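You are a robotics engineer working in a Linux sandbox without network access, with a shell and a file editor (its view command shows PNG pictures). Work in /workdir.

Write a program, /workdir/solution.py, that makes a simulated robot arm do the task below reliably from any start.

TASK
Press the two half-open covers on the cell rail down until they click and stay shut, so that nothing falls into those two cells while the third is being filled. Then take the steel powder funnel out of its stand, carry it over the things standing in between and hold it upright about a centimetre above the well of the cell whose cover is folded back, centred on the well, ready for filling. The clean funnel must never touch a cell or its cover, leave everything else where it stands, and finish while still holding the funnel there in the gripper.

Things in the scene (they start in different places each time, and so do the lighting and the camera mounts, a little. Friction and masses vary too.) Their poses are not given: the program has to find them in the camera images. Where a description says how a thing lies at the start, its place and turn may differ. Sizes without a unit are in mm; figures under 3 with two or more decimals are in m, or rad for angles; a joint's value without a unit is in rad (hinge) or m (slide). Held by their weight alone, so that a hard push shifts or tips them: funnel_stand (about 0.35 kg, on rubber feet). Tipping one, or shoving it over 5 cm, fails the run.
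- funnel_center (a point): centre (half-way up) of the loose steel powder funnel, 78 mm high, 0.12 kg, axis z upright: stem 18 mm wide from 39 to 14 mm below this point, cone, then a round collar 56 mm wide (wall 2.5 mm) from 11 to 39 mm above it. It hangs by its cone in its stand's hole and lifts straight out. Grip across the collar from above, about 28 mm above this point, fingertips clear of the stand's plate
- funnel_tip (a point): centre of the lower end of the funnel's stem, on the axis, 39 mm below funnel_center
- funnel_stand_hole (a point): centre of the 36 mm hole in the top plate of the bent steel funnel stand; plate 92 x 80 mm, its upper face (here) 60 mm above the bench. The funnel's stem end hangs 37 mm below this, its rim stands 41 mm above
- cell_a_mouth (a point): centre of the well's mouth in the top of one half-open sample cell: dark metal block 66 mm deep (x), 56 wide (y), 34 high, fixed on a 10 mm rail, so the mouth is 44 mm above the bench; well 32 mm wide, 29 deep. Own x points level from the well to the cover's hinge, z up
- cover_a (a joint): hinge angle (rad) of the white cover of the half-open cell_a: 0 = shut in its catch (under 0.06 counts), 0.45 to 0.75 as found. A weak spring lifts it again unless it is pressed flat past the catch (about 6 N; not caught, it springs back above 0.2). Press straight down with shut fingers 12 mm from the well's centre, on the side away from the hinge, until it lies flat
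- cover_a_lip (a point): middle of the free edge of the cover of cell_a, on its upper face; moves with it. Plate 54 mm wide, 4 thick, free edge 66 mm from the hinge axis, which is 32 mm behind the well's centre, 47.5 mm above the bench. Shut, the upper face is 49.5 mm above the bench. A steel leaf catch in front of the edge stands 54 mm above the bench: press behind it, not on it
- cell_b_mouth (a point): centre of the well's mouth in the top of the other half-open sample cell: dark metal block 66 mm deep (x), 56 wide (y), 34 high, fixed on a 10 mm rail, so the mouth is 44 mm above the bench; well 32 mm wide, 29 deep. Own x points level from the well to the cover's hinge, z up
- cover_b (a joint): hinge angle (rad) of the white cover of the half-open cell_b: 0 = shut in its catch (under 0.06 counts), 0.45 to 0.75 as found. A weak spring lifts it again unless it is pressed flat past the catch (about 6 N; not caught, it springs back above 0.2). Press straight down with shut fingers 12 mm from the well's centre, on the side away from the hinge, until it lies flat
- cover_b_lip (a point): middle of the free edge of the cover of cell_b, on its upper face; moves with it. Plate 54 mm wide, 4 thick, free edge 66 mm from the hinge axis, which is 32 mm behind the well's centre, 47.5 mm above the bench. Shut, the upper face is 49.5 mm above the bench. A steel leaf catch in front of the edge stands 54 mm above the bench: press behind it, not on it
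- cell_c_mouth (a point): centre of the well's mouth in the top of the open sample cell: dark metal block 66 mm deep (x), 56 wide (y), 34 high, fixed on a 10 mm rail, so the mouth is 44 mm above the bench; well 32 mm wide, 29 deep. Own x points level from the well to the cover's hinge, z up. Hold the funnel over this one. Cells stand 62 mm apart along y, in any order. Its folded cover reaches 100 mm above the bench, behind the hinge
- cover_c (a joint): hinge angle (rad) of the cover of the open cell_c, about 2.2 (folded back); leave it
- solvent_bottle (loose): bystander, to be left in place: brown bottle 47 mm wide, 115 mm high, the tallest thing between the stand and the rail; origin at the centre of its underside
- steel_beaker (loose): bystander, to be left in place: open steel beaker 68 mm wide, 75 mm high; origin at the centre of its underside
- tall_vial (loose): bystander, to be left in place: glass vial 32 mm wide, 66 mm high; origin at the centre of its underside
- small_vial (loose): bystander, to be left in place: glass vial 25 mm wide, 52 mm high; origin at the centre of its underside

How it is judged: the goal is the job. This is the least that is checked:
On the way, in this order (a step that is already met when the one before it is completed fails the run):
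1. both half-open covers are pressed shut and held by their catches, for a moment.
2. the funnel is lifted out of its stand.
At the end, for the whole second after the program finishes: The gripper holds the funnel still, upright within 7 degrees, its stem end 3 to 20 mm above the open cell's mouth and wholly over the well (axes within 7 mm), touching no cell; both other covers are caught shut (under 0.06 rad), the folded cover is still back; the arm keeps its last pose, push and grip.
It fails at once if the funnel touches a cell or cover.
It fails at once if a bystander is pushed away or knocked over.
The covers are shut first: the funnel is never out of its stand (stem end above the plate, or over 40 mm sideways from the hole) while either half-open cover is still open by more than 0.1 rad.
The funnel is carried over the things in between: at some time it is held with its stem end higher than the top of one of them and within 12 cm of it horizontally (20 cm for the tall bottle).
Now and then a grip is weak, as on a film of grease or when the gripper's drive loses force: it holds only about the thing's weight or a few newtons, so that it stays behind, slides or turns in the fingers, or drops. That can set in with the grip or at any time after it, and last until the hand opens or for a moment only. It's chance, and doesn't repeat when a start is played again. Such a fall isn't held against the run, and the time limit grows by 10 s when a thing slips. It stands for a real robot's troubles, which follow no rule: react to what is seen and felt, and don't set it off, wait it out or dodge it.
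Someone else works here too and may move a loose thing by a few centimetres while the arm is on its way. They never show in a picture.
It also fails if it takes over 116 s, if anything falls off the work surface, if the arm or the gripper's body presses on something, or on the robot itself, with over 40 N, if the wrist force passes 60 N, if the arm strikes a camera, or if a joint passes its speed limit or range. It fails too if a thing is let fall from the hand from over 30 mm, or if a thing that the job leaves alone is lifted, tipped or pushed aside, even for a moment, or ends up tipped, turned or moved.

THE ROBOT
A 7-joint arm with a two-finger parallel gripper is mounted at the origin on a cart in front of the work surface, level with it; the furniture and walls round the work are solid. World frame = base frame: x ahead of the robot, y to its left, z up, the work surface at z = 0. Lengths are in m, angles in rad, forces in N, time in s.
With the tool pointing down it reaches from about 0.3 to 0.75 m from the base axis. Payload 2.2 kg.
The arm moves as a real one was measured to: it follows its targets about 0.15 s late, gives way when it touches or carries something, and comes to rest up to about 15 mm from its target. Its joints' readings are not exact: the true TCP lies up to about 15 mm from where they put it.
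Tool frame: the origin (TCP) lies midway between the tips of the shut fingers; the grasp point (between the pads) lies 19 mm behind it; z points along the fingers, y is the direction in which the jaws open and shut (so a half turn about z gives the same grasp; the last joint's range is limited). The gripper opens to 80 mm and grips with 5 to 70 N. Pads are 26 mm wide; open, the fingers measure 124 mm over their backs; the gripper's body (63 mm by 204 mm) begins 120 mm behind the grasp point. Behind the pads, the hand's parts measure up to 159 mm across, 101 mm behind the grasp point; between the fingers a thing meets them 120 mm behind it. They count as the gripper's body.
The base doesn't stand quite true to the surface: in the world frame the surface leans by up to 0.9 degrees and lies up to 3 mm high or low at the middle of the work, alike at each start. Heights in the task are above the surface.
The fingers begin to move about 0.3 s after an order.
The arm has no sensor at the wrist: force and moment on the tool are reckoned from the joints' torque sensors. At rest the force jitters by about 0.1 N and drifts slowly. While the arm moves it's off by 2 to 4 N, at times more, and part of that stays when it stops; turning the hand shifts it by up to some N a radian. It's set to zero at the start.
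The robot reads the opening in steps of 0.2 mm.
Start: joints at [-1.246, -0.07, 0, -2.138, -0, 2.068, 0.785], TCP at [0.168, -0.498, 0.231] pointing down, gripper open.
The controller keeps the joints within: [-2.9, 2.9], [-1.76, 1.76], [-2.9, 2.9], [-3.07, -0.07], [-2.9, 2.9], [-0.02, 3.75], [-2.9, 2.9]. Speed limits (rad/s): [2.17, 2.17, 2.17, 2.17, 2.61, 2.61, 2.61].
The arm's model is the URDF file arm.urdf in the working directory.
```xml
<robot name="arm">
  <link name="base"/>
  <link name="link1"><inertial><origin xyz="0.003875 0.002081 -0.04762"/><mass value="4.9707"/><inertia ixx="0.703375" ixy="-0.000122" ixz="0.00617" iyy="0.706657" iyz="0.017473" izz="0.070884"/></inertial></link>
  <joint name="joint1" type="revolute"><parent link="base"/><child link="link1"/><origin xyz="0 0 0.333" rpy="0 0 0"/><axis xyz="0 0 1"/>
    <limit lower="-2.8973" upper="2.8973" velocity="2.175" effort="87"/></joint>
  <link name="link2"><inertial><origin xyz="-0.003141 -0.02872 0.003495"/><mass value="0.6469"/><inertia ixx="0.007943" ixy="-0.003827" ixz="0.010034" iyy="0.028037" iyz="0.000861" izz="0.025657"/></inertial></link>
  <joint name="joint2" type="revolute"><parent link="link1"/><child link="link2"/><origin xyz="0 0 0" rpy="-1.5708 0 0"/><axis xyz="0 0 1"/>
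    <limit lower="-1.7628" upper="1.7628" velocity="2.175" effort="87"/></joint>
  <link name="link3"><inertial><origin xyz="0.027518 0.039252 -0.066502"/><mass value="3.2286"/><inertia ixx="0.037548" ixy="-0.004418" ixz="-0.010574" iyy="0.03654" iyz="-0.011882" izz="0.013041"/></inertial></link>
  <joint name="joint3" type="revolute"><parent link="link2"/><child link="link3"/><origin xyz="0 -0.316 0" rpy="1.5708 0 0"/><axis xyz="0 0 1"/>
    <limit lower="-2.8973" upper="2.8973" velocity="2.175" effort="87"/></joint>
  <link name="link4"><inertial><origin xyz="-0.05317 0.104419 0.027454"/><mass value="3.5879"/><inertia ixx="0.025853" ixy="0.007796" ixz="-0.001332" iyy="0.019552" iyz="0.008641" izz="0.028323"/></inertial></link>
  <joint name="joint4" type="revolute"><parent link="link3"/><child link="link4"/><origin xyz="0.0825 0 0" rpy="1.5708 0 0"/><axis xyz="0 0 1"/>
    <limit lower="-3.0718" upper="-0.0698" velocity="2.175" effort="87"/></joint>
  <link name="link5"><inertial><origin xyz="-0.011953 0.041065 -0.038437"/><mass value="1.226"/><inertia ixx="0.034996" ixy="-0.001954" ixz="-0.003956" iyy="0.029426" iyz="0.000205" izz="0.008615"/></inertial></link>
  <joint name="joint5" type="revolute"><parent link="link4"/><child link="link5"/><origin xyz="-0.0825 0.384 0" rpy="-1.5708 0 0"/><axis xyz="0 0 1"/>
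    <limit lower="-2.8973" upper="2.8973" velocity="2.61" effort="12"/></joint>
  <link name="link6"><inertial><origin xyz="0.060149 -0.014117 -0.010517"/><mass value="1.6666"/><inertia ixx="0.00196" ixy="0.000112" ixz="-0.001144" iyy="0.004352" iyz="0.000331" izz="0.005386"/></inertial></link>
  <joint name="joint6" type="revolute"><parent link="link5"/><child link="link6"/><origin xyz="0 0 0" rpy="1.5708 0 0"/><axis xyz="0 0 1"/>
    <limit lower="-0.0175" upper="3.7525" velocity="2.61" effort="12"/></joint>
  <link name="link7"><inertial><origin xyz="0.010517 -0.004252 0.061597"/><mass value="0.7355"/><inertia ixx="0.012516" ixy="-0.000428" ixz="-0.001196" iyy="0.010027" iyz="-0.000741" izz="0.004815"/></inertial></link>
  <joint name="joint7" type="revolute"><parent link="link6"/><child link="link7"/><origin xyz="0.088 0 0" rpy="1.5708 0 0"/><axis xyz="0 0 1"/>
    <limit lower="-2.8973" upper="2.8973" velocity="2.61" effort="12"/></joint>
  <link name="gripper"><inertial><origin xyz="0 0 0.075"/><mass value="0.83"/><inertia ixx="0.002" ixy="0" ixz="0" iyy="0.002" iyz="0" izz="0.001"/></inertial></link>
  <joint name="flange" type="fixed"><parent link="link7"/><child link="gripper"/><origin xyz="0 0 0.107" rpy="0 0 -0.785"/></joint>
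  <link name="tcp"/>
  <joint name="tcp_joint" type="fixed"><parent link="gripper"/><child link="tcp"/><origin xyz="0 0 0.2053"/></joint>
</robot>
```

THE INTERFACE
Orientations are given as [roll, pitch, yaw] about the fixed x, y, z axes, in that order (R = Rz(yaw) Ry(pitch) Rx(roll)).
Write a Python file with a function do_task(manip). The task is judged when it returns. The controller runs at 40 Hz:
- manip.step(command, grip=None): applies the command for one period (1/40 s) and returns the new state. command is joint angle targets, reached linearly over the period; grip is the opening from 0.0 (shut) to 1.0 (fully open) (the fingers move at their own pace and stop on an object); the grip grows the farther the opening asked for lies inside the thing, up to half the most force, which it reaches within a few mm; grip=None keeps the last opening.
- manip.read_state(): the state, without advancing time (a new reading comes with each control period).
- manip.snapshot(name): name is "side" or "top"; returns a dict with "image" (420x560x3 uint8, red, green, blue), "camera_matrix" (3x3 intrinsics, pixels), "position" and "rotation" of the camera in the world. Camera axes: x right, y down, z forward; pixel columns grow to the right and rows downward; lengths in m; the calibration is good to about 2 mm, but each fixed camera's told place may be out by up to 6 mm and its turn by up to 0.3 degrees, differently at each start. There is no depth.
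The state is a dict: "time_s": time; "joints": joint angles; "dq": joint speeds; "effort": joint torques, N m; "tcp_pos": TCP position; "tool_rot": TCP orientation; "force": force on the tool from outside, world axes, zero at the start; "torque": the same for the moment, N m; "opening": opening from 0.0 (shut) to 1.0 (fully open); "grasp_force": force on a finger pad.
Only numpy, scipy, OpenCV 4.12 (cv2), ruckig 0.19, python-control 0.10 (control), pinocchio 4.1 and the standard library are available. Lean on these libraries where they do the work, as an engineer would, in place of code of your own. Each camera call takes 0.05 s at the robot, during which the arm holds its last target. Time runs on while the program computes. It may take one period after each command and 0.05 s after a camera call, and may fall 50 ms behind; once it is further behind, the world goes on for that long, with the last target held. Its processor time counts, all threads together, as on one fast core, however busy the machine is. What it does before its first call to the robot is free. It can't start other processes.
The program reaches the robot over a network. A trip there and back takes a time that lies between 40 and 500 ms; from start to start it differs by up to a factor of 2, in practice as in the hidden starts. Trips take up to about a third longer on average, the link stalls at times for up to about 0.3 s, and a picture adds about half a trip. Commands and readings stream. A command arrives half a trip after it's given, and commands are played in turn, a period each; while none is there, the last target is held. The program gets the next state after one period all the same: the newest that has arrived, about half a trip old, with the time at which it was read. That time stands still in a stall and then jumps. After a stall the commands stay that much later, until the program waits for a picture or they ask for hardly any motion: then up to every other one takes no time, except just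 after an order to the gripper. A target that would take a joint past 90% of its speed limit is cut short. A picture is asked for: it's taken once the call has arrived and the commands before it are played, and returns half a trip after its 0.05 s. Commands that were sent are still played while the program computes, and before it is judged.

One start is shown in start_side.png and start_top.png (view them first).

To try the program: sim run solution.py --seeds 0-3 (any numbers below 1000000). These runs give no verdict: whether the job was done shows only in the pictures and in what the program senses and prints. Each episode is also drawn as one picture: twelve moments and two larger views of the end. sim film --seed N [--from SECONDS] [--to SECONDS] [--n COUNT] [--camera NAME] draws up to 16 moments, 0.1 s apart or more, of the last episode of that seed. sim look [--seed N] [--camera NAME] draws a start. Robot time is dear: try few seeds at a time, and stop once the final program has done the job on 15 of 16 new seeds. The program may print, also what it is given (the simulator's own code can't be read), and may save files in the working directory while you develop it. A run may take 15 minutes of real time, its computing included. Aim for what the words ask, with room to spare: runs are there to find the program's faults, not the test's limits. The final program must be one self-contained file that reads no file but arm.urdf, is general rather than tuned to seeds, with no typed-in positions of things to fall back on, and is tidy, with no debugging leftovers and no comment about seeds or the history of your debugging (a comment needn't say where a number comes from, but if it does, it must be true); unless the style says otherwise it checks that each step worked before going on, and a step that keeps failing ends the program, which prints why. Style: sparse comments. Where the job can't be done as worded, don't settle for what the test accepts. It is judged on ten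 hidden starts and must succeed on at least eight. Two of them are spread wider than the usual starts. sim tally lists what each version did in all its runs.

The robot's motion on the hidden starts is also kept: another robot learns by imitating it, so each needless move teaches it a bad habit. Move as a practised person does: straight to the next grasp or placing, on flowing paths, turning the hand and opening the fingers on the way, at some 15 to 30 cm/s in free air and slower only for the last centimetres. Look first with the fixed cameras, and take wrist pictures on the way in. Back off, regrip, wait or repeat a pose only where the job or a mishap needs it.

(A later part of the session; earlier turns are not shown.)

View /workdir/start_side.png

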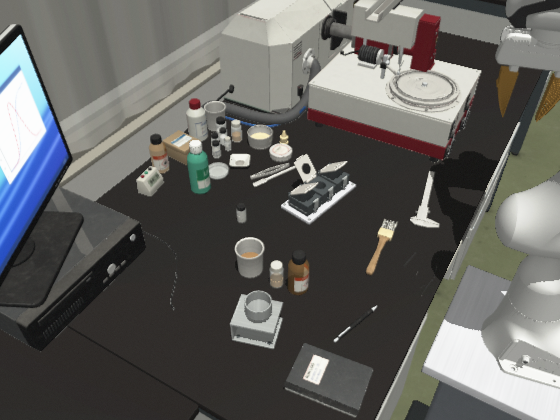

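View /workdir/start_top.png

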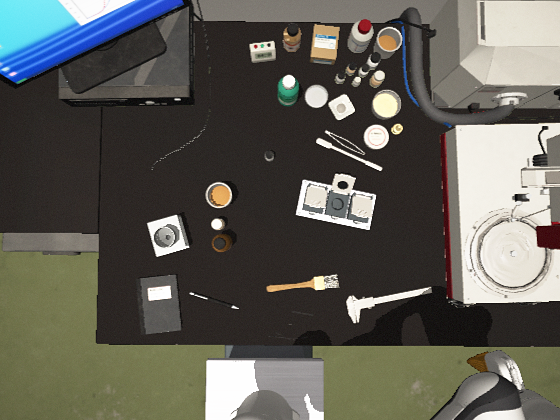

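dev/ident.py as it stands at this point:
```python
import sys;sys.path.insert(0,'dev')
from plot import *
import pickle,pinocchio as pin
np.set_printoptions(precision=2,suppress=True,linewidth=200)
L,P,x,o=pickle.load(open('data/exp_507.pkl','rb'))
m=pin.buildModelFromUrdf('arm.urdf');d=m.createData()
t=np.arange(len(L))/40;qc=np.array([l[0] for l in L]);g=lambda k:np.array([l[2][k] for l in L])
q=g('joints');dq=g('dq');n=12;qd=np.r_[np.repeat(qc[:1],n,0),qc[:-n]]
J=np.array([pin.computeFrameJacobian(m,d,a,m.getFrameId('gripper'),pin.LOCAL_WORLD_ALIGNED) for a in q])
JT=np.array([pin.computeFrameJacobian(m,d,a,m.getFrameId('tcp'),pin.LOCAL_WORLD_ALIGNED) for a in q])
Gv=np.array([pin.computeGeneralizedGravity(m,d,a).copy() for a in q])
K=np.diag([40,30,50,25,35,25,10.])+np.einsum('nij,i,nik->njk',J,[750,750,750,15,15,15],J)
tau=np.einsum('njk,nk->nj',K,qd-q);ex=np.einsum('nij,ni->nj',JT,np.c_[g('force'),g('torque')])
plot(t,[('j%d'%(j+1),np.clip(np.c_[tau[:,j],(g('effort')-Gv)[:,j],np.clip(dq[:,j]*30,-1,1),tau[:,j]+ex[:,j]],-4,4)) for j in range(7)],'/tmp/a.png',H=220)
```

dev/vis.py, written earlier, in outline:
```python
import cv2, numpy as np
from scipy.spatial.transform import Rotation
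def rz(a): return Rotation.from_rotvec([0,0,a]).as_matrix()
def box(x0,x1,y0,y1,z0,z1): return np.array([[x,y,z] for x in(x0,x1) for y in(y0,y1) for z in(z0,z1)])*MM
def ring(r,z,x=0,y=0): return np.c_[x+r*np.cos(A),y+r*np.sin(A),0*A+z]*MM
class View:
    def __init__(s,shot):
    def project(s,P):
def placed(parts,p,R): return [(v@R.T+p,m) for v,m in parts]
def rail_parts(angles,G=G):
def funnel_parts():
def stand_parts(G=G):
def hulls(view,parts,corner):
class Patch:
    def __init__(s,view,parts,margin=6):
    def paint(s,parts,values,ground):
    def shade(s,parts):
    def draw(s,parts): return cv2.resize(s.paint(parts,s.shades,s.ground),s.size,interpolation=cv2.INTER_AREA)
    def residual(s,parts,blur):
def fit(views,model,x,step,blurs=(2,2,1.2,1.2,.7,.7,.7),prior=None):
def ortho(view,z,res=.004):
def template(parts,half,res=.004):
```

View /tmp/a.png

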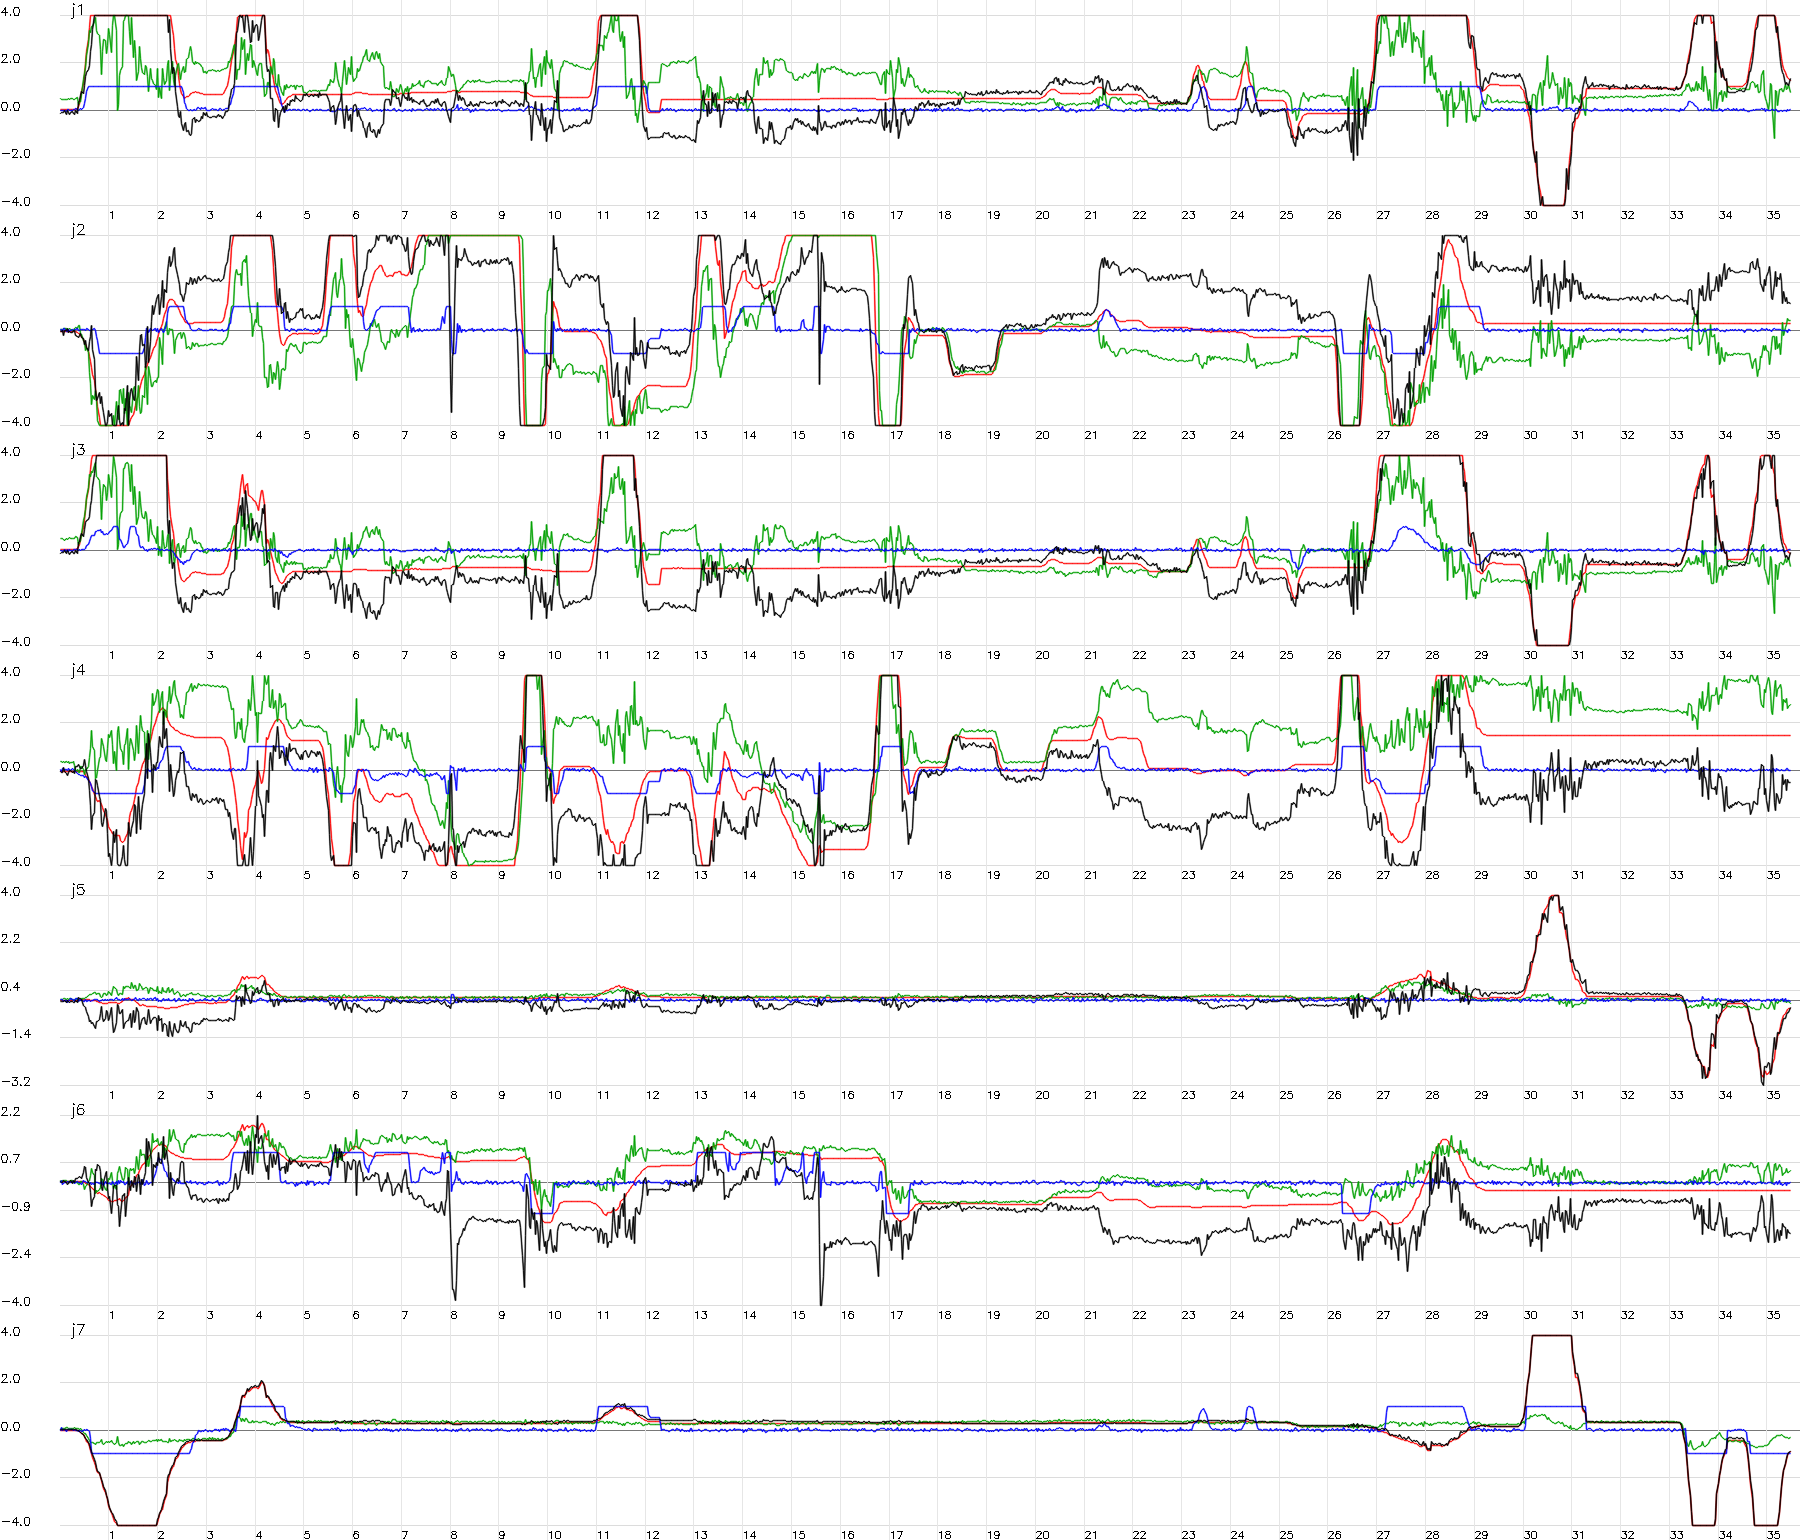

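```bash
cd /workdir; cat >> dev/ident.py <<'E'
from scipy.signal import savgol_filter
ts=g('time_s');u,ix=np.unique(ts,return_index=True);T=np.arange(u[0],u[-1],.025)
I=lambda a:np.array([np.interp(T,u,c[ix]) for c in a.T]).T
Q,V,E=I(q),I(dq),I(g('effort'));F=I(g('force'));Acc=savgol_filter(V,7,2,deriv=1,delta=.025,axis=0)
res=E-np.array([pin.rnea(m,d,*a).copy() for a in zip(Q,V,Acc)])
for j in(0,1,3,5,6):
    k=(abs(V[:,j])>.02)&(F[:,2]<1.5);A=np.c_[np.sign(V[k,j]),V[k,j],Acc[k,j],np.ones(k.sum())]
    print(j+1,k.sum(),np.linalg.lstsq(A,res[k,j],rcond=None)[0])
E
python3 dev/ident.py
cat > dev/cal2.py <<'E'
import sys;sys.path.insert(0,'dev')
from vis import *;import vis,pickle
np.set_printoptions(precision=2,suppress=True,linewidth=200)
L,P,x,o=pickle.load(open('data/exp_507.pkl','rb'))
def orange(im):
    r,g,b=cv2.split(im.astype('f4'));return np.clip(np.minimum(r-b,1.6*(g-b))*3,0,190).astype('u1')
V=[];ST=[]
for d in P[1:]:
    v=View(d['side']);v.image=cv2.cvtColor(orange(v.image),cv2.COLOR_GRAY2RGB);V.append(v);ST.append(d['state'])
def fing(op,w,t0,t1,tm,h=70):
    return [(np.array([[sx*w,s*(op*40+t),-z] for sx in(-1,1) for t,z in((0,0),(t0,0),(tm,h/2),(t1,h),(0,h))])*MM,'f') for s in(1,-1)]
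def sh(s,parts):
    s.shades={'f':190};s.ground=20
    if not hasattr(s,'done'): s.done=1
Patch.shade=sh
def res(s,parts,blur):
    r=cv2.GaussianBlur(s.draw(parts).astype('f4')-s.img,(0,0),blur)
    return (r*s.view.w[s.lo[1]:s.hi[1],s.lo[0]:s.hi[0]]).ravel()
Patch.residual=res
def mk(ks):
  def m(x,k):
    st=ST[ks[k]];return placed(fing(st['opening'],*x[2:6]),st['tcp_pos']+np.r_[x[:2],-.002],Rotation.from_euler('xyz',st['tool_rot']).as_matrix())
  return m
for v,st in zip(V,ST):
    w=np.zeros(v.image.shape[:2],'f4');R=Rotation.from_euler('xyz',st['tool_rot']).as_matrix()
    for s in(1,-1): cv2.circle(w,tuple(v.project(st['tcp_pos']+R@[0,s*st['opening']*.04,0]).astype(int)),int(30/np.linalg.norm(v.pos-st['tcp_pos'])**1.5*.8),1,-1)
    v.w=w
ks=[7,8,9];x,ps=fit([V[k] for k in ks],mk(ks),[0,0,13,2,38,20],[.001,.001,1,1,1,1],(3,3,3,2,2,2,1,1,1,.7,.7,.7,.7,.7))
print(x[:2]*1e3,x[2:])
cv2.imwrite('/tmp/a.png',np.hstack([cv2.resize(np.vstack([p.img,cv2.absdiff(p.img,p.draw(mk(ks)(x,k)))]),(500,900)) for k,p in enumerate(ps)]))
for k in range(len(V)):
    y,_=fit([V[k]],lambda y,_:mk([k])(np.r_[y,x[2:]],0),[0,0],[.001]*2,(3,3,3,2,2,1,1,.7,.7,.7));print(k,y*1e3)
E
python3 dev/cal2.py
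```

View /tmp/a.png

```bash
cd /workdir; cat > dev/cal3.py <<'E'
import sys,time;sys.path.insert(0,'dev')
from vis import *
import pickle,glob
np.set_printoptions(precision=2,suppress=True,linewidth=200)
D=[pickle.load(open(f,'rb')) for f in sorted(glob.glob('data/s??.pkl'))]
ang=lambda o,a,b:np.insert([a,b],o,2.2)
RT=[((o,y),template(placed(rail_parts(ang(o,.6,.6)),0,rz(y)),.125)) for o in range(3) for y in np.arange(-1,1.01,.1)]
ST=[(y,template(placed(stand_parts(),0,rz(y)),.07)) for y in np.arange(-1.5,1.6,.15)]
G.update(px1=48.3,pz0=2,cl=63,tab=67,spot=15,spotx=31,cx0=2,cax=-40,sb0=2,sb1=5)
acc={k:[] for k in 'abcdef'}
def orth(v,p,R,z,half,res=.0002):
    g=np.arange(half,-half-1e-9,-res);X,Y=np.meshgrid(g,g,indexing='ij');uv=v.project(np.dstack([X,Y,0*X+z])@R.T+p).astype('f4')
    return cv2.remap(cv2.cvtColor(v.image,cv2.COLOR_RGB2GRAY),uv,None,cv2.INTER_CUBIC).astype('f4')
for i,d in enumerate(D):
    t,s=View(d['top']),View(d['side'])
    sc,(o,yaw),xy=search(t,.04,RT);sc2,yaw2,xy2=search(t,.06,ST)
    m=lambda x,k:placed(rail_parts(np.insert(x[5:7],o,2.2)),np.r_[x[2*k:2*k+2],0],rz(x[4]))
    st=[.001]*4+[.015,.03,.03]
    x,ps=fit([t,s],m,np.r_[xy,xy,yaw,.6,.6],st,(4,4,3,3,2,2,1.2,1.2,.7,.7,.7))
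    for k,v in enumerate((t,s)):
        if k==0 or o!=1: acc['ab'[k]].append(orth(v,np.r_[x[2*k:2*k+2],0]+rz(x[4])@[0,.062*(o-1),0],rz(x[4]),.044,.05))
    m=lambda x,k:placed(stand_parts(),np.r_[x[2*k:2*k+2],0],rz(x[4]))
    y,ps=fit([t,s],m,np.r_[xy2,xy2+x[2:4]-x[:2],yaw2],st[:5],(3,3,2,2,1.2,1.2,.7,.7))
    for k,v in enumerate((t,s)):
        acc['cd'[k]].append(orth(v,np.r_[y[2*k:2*k+2],0],rz(y[4]),.101,.05))
        acc['ef'[k]].append(orth(v,np.r_[y[2*k:2*k+2],0],rz(y[4]),.06,.05))
out=[]
for k,r in zip('abcdef',(16,16,28,28,0,0)):
    a=np.mean(acc[k],0);a=np.clip((a-30)*2.5,0,255) if r==16 else a;a=cv2.cvtColor(a.astype('u1'),cv2.COLOR_GRAY2BGR)
    cv2.circle(a,(250,250),r*5,(0,0,255));
    if r==16:cv2.rectangle(a,(110,85),(390,415),(0,0,255))
    if r==0:cv2.rectangle(a,(50,20),(450,480),(0,0,255))
    out.append(a)
cv2.imwrite('/tmp/b.png',np.vstack([np.hstack(out[0::2]),np.hstack(out[1::2])]))
E
python3 dev/cal3.py
```

View /tmp/b.png

```text
1 258 [0.88 0.69 0.36 0.88]
2 365 [ 1.78  0.97  0.51 -1.85]
4 312 [0.88 0.79 0.08 2.26]
6 223 [ 0.75 -0.12  0.03  0.54]
7 391 [ 0.38  0.03  0.05 -0.09]
[-6.51 -1.02] [10.97  4.67 34.6  21.75]
0 [-2.11 -0.11]
1 [-2.21 -2.36]
2 [-2.05 -0.46]
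3 [-3.2  -0.98]
4 [-3.46 -3.03]
5 [-3.34 -1.08]
6 [-2.55 -5.16]
7 [-6.16 -1.33]
8 [-7.   -0.34]
9 [-6.34 -1.41]
10 [-3.72 -1.4 ]
```

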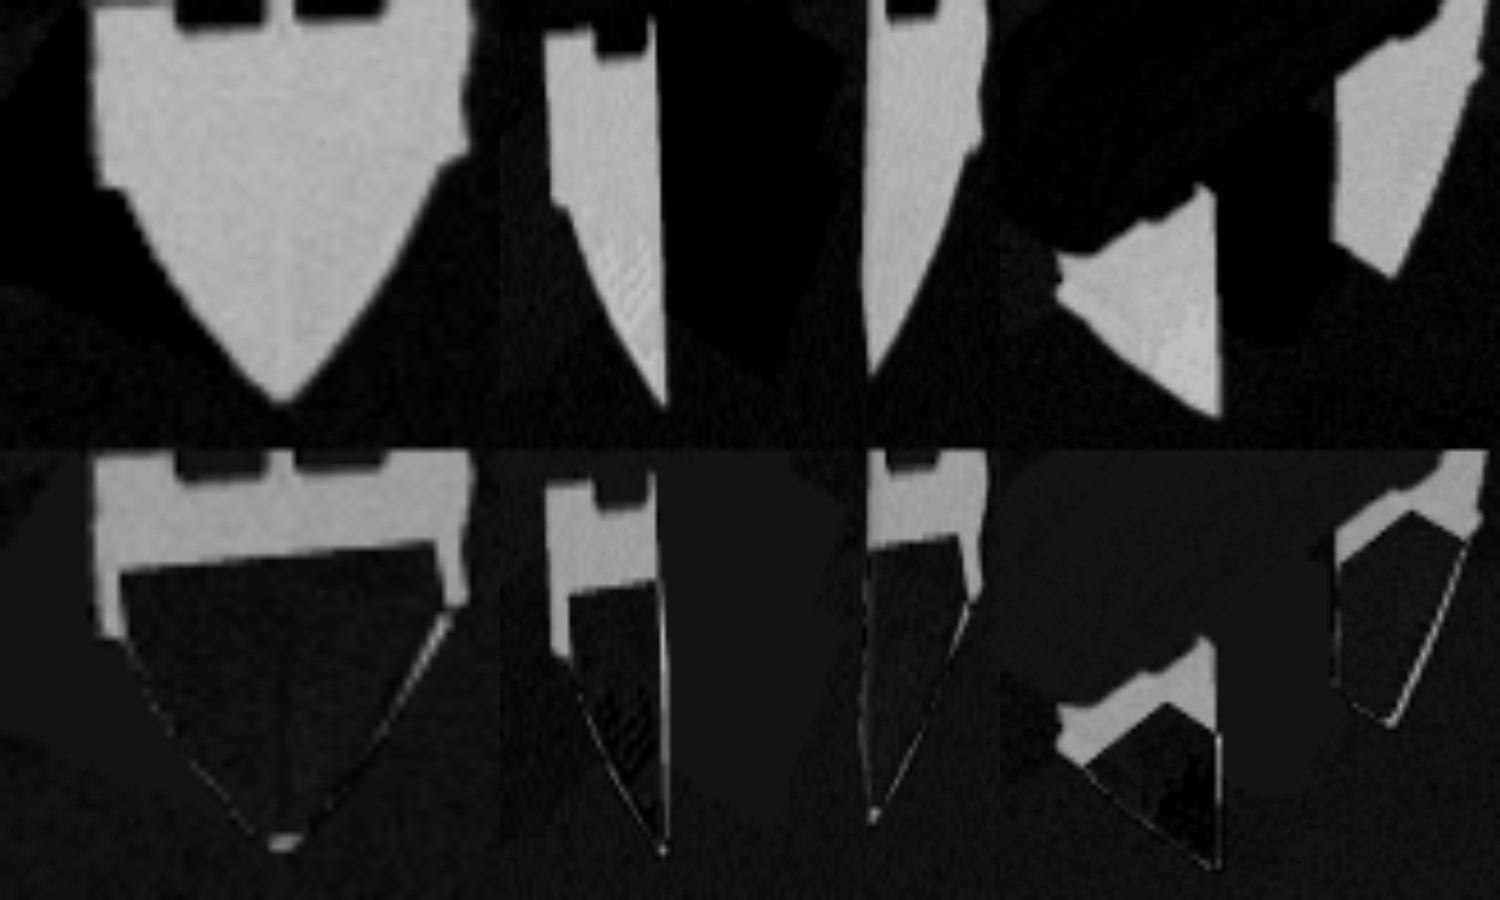

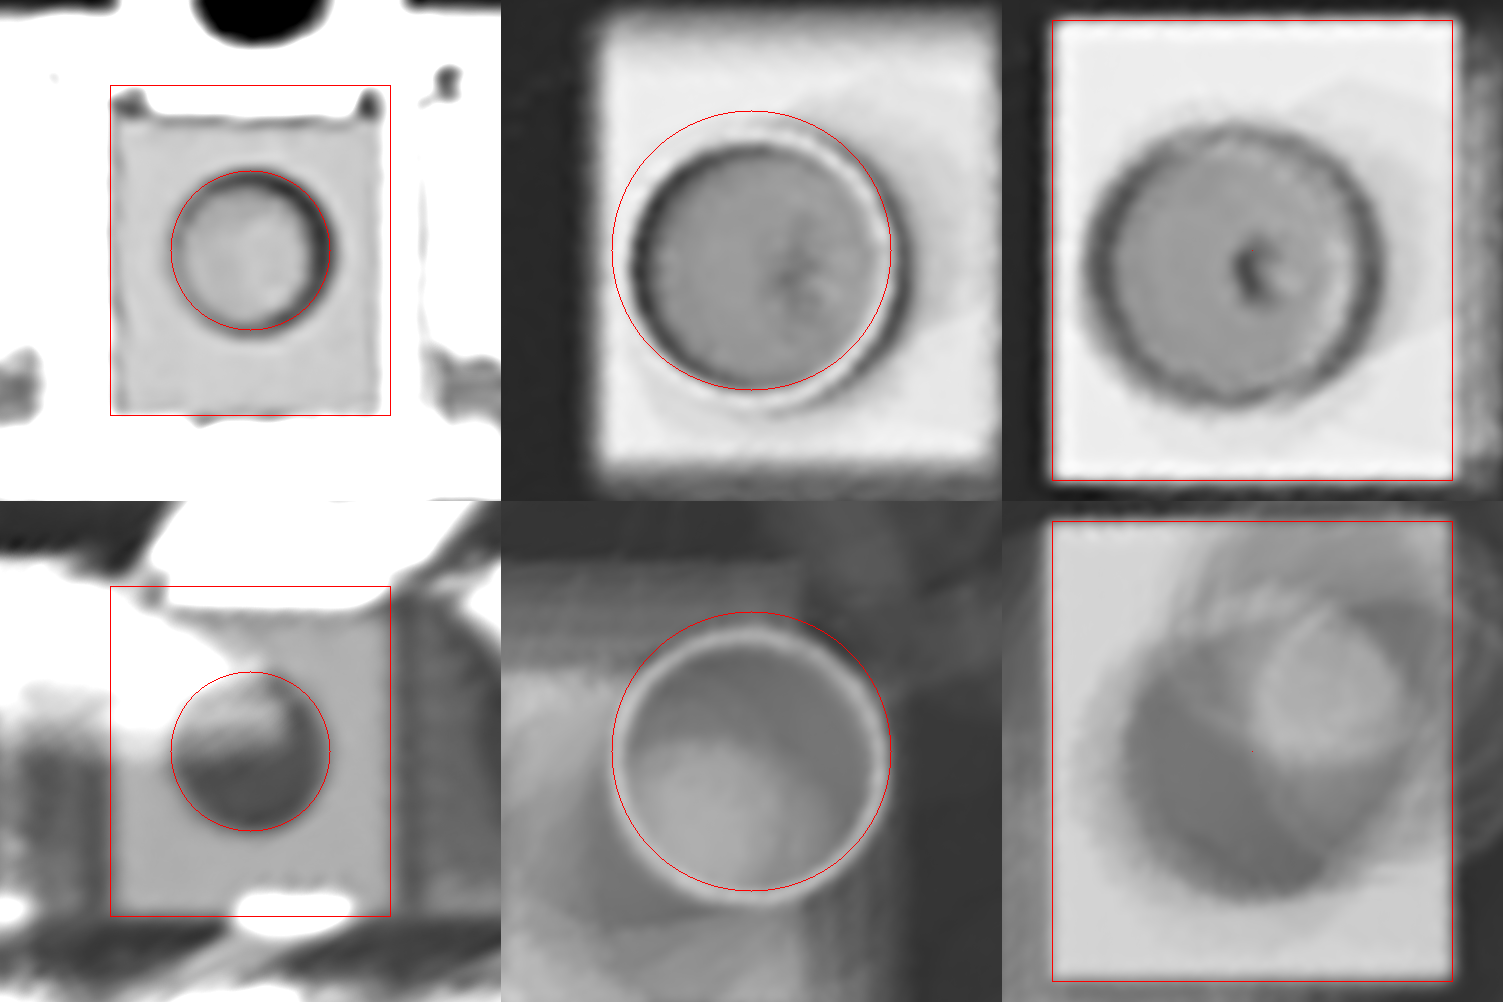

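```bash
cd /workdir; cat > dev/cal2.py <<'E'
import sys;sys.path.insert(0,'dev')
from vis import *;import vis,pickle
from scipy.optimize import least_squares
np.set_printoptions(precision=2,suppress=True,linewidth=200)
L,P,x,o=pickle.load(open('data/exp_507.pkl','rb'))
def orange(im):
    r,g,b=cv2.split(im.astype('f4'));return np.minimum(r-b,1.6*(g-b))
V=[View(d['side']) for d in P[1:]];ST=[d['state'] for d in P[1:]]
def fing(op,w,t0,t1,t2,t3,gap,w2):
    return [np.array([[sx*(w+(w2-w)*z/75),s*(op*40+gap+t),-z] for sx in(-1,1) for t,z in((0,0),(t0,0),(t1,25),(t2,50),(t3,75),(0,75))])*MM for s in(1,-1)]
from scipy.spatial import ConvexHull
PT=[]
for v,st in zip(V,ST):
    o=cv2.resize(orange(v.image),None,fx=4,fy=4,interpolation=cv2.INTER_LINEAR)
    cs,_=cv2.findContours((o>35).astype('u1'),cv2.RETR_LIST,cv2.CHAIN_APPROX_NONE);p=(np.concatenate(cs)[:,0]+.5)/4-.5
    R=Rotation.from_euler('xyz',st['tool_rot']).as_matrix();k=np.zeros(len(p),bool)
    for s in(1,-1):
        c=v.project(st['tcp_pos']+[-.004,0,0]+R@[0,s*st['opening']*.04,0]);k|=(np.linalg.norm(p-c,axis=1)<17/np.linalg.norm(v.pos-st['tcp_pos']))&(p[:,1]>c[1]-12)
    PT.append(p[k])
def r1(k,off,sh):
    st=ST[k];R=Rotation.from_euler('xyz',st['tool_rot']).as_matrix();D=[]
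    for f in fing(st['opening'],*sh):
        e=ConvexHull(V[k].project(f@R.T+st['tcp_pos']+np.r_[off*MM,-.002])).equations;D.append((PT[k]@e[:,:2].T+e[:,2]).max(1))
    return np.min(D,0)
grp={0:0,2:0,3:1,5:1,7:2,8:2,9:2,10:2}
s=least_squares(lambda x:np.concatenate([r1(k,x[7+2*g:9+2*g],x[:7]) for k,g in grp.items()]),[13,2,15,26,35,0,13,-2,0,-3,-1,-6,-1],loss='cauchy',f_scale=.4);print(s.x,np.median(abs(s.fun)))
ims=[]
for k in range(11):
    y=least_squares(lambda y:r1(k,y,s.x[:7]),[-4,-1],loss='cauchy',f_scale=.4);print(k,y.x,np.median(abs(y.fun)).round(2))
    st=ST[k];R=Rotation.from_euler('xyz',st['tool_rot']).as_matrix();c=V[k].project(st['tcp_pos']).astype(int)-[35,35]
    im=cv2.resize(V[k].image[c[1]:c[1]+65,c[0]:c[0]+70,::-1],None,fx=7,fy=7)
    for f in fing(st['opening'],*s.x[:7]): cv2.polylines(im,[cv2.convexHull(((V[k].project(f@R.T+st['tcp_pos']+np.r_[y.x*MM,-.002])-c+.5)*7).astype('i4'))],True,(0,255,0))
    ims.append(im)
cv2.imwrite('/tmp/a.png',np.vstack([np.hstack([ims[k] for k in ks]) for ks in((0,4,7),(8,9,10))]))
E
python3 dev/cal2.py
```

View /tmp/a.png

```text
[13.86 -0.06 14.23 25.6  32.12  1.27  9.61 -1.69  2.09 -2.98  1.5  -7.19  0.62] 0.17055138032245054
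0 [-1.64  2.25] 0.16
1 [-1.87 -0.33] 0.16
2 [-1.74  1.98] 0.13
3 [-2.97  1.52] 0.16
4 [-3.13 -0.64] 0.15
5 [-3.    1.45] 0.15
6 [-6.56  0.64] 0.34
7 [-6.85  0.28] 0.08
8 [-7.35  0.74] 0.11
9 [-7.92  0.82] 0.21
10 [-6.21  1.35] 0.39
```

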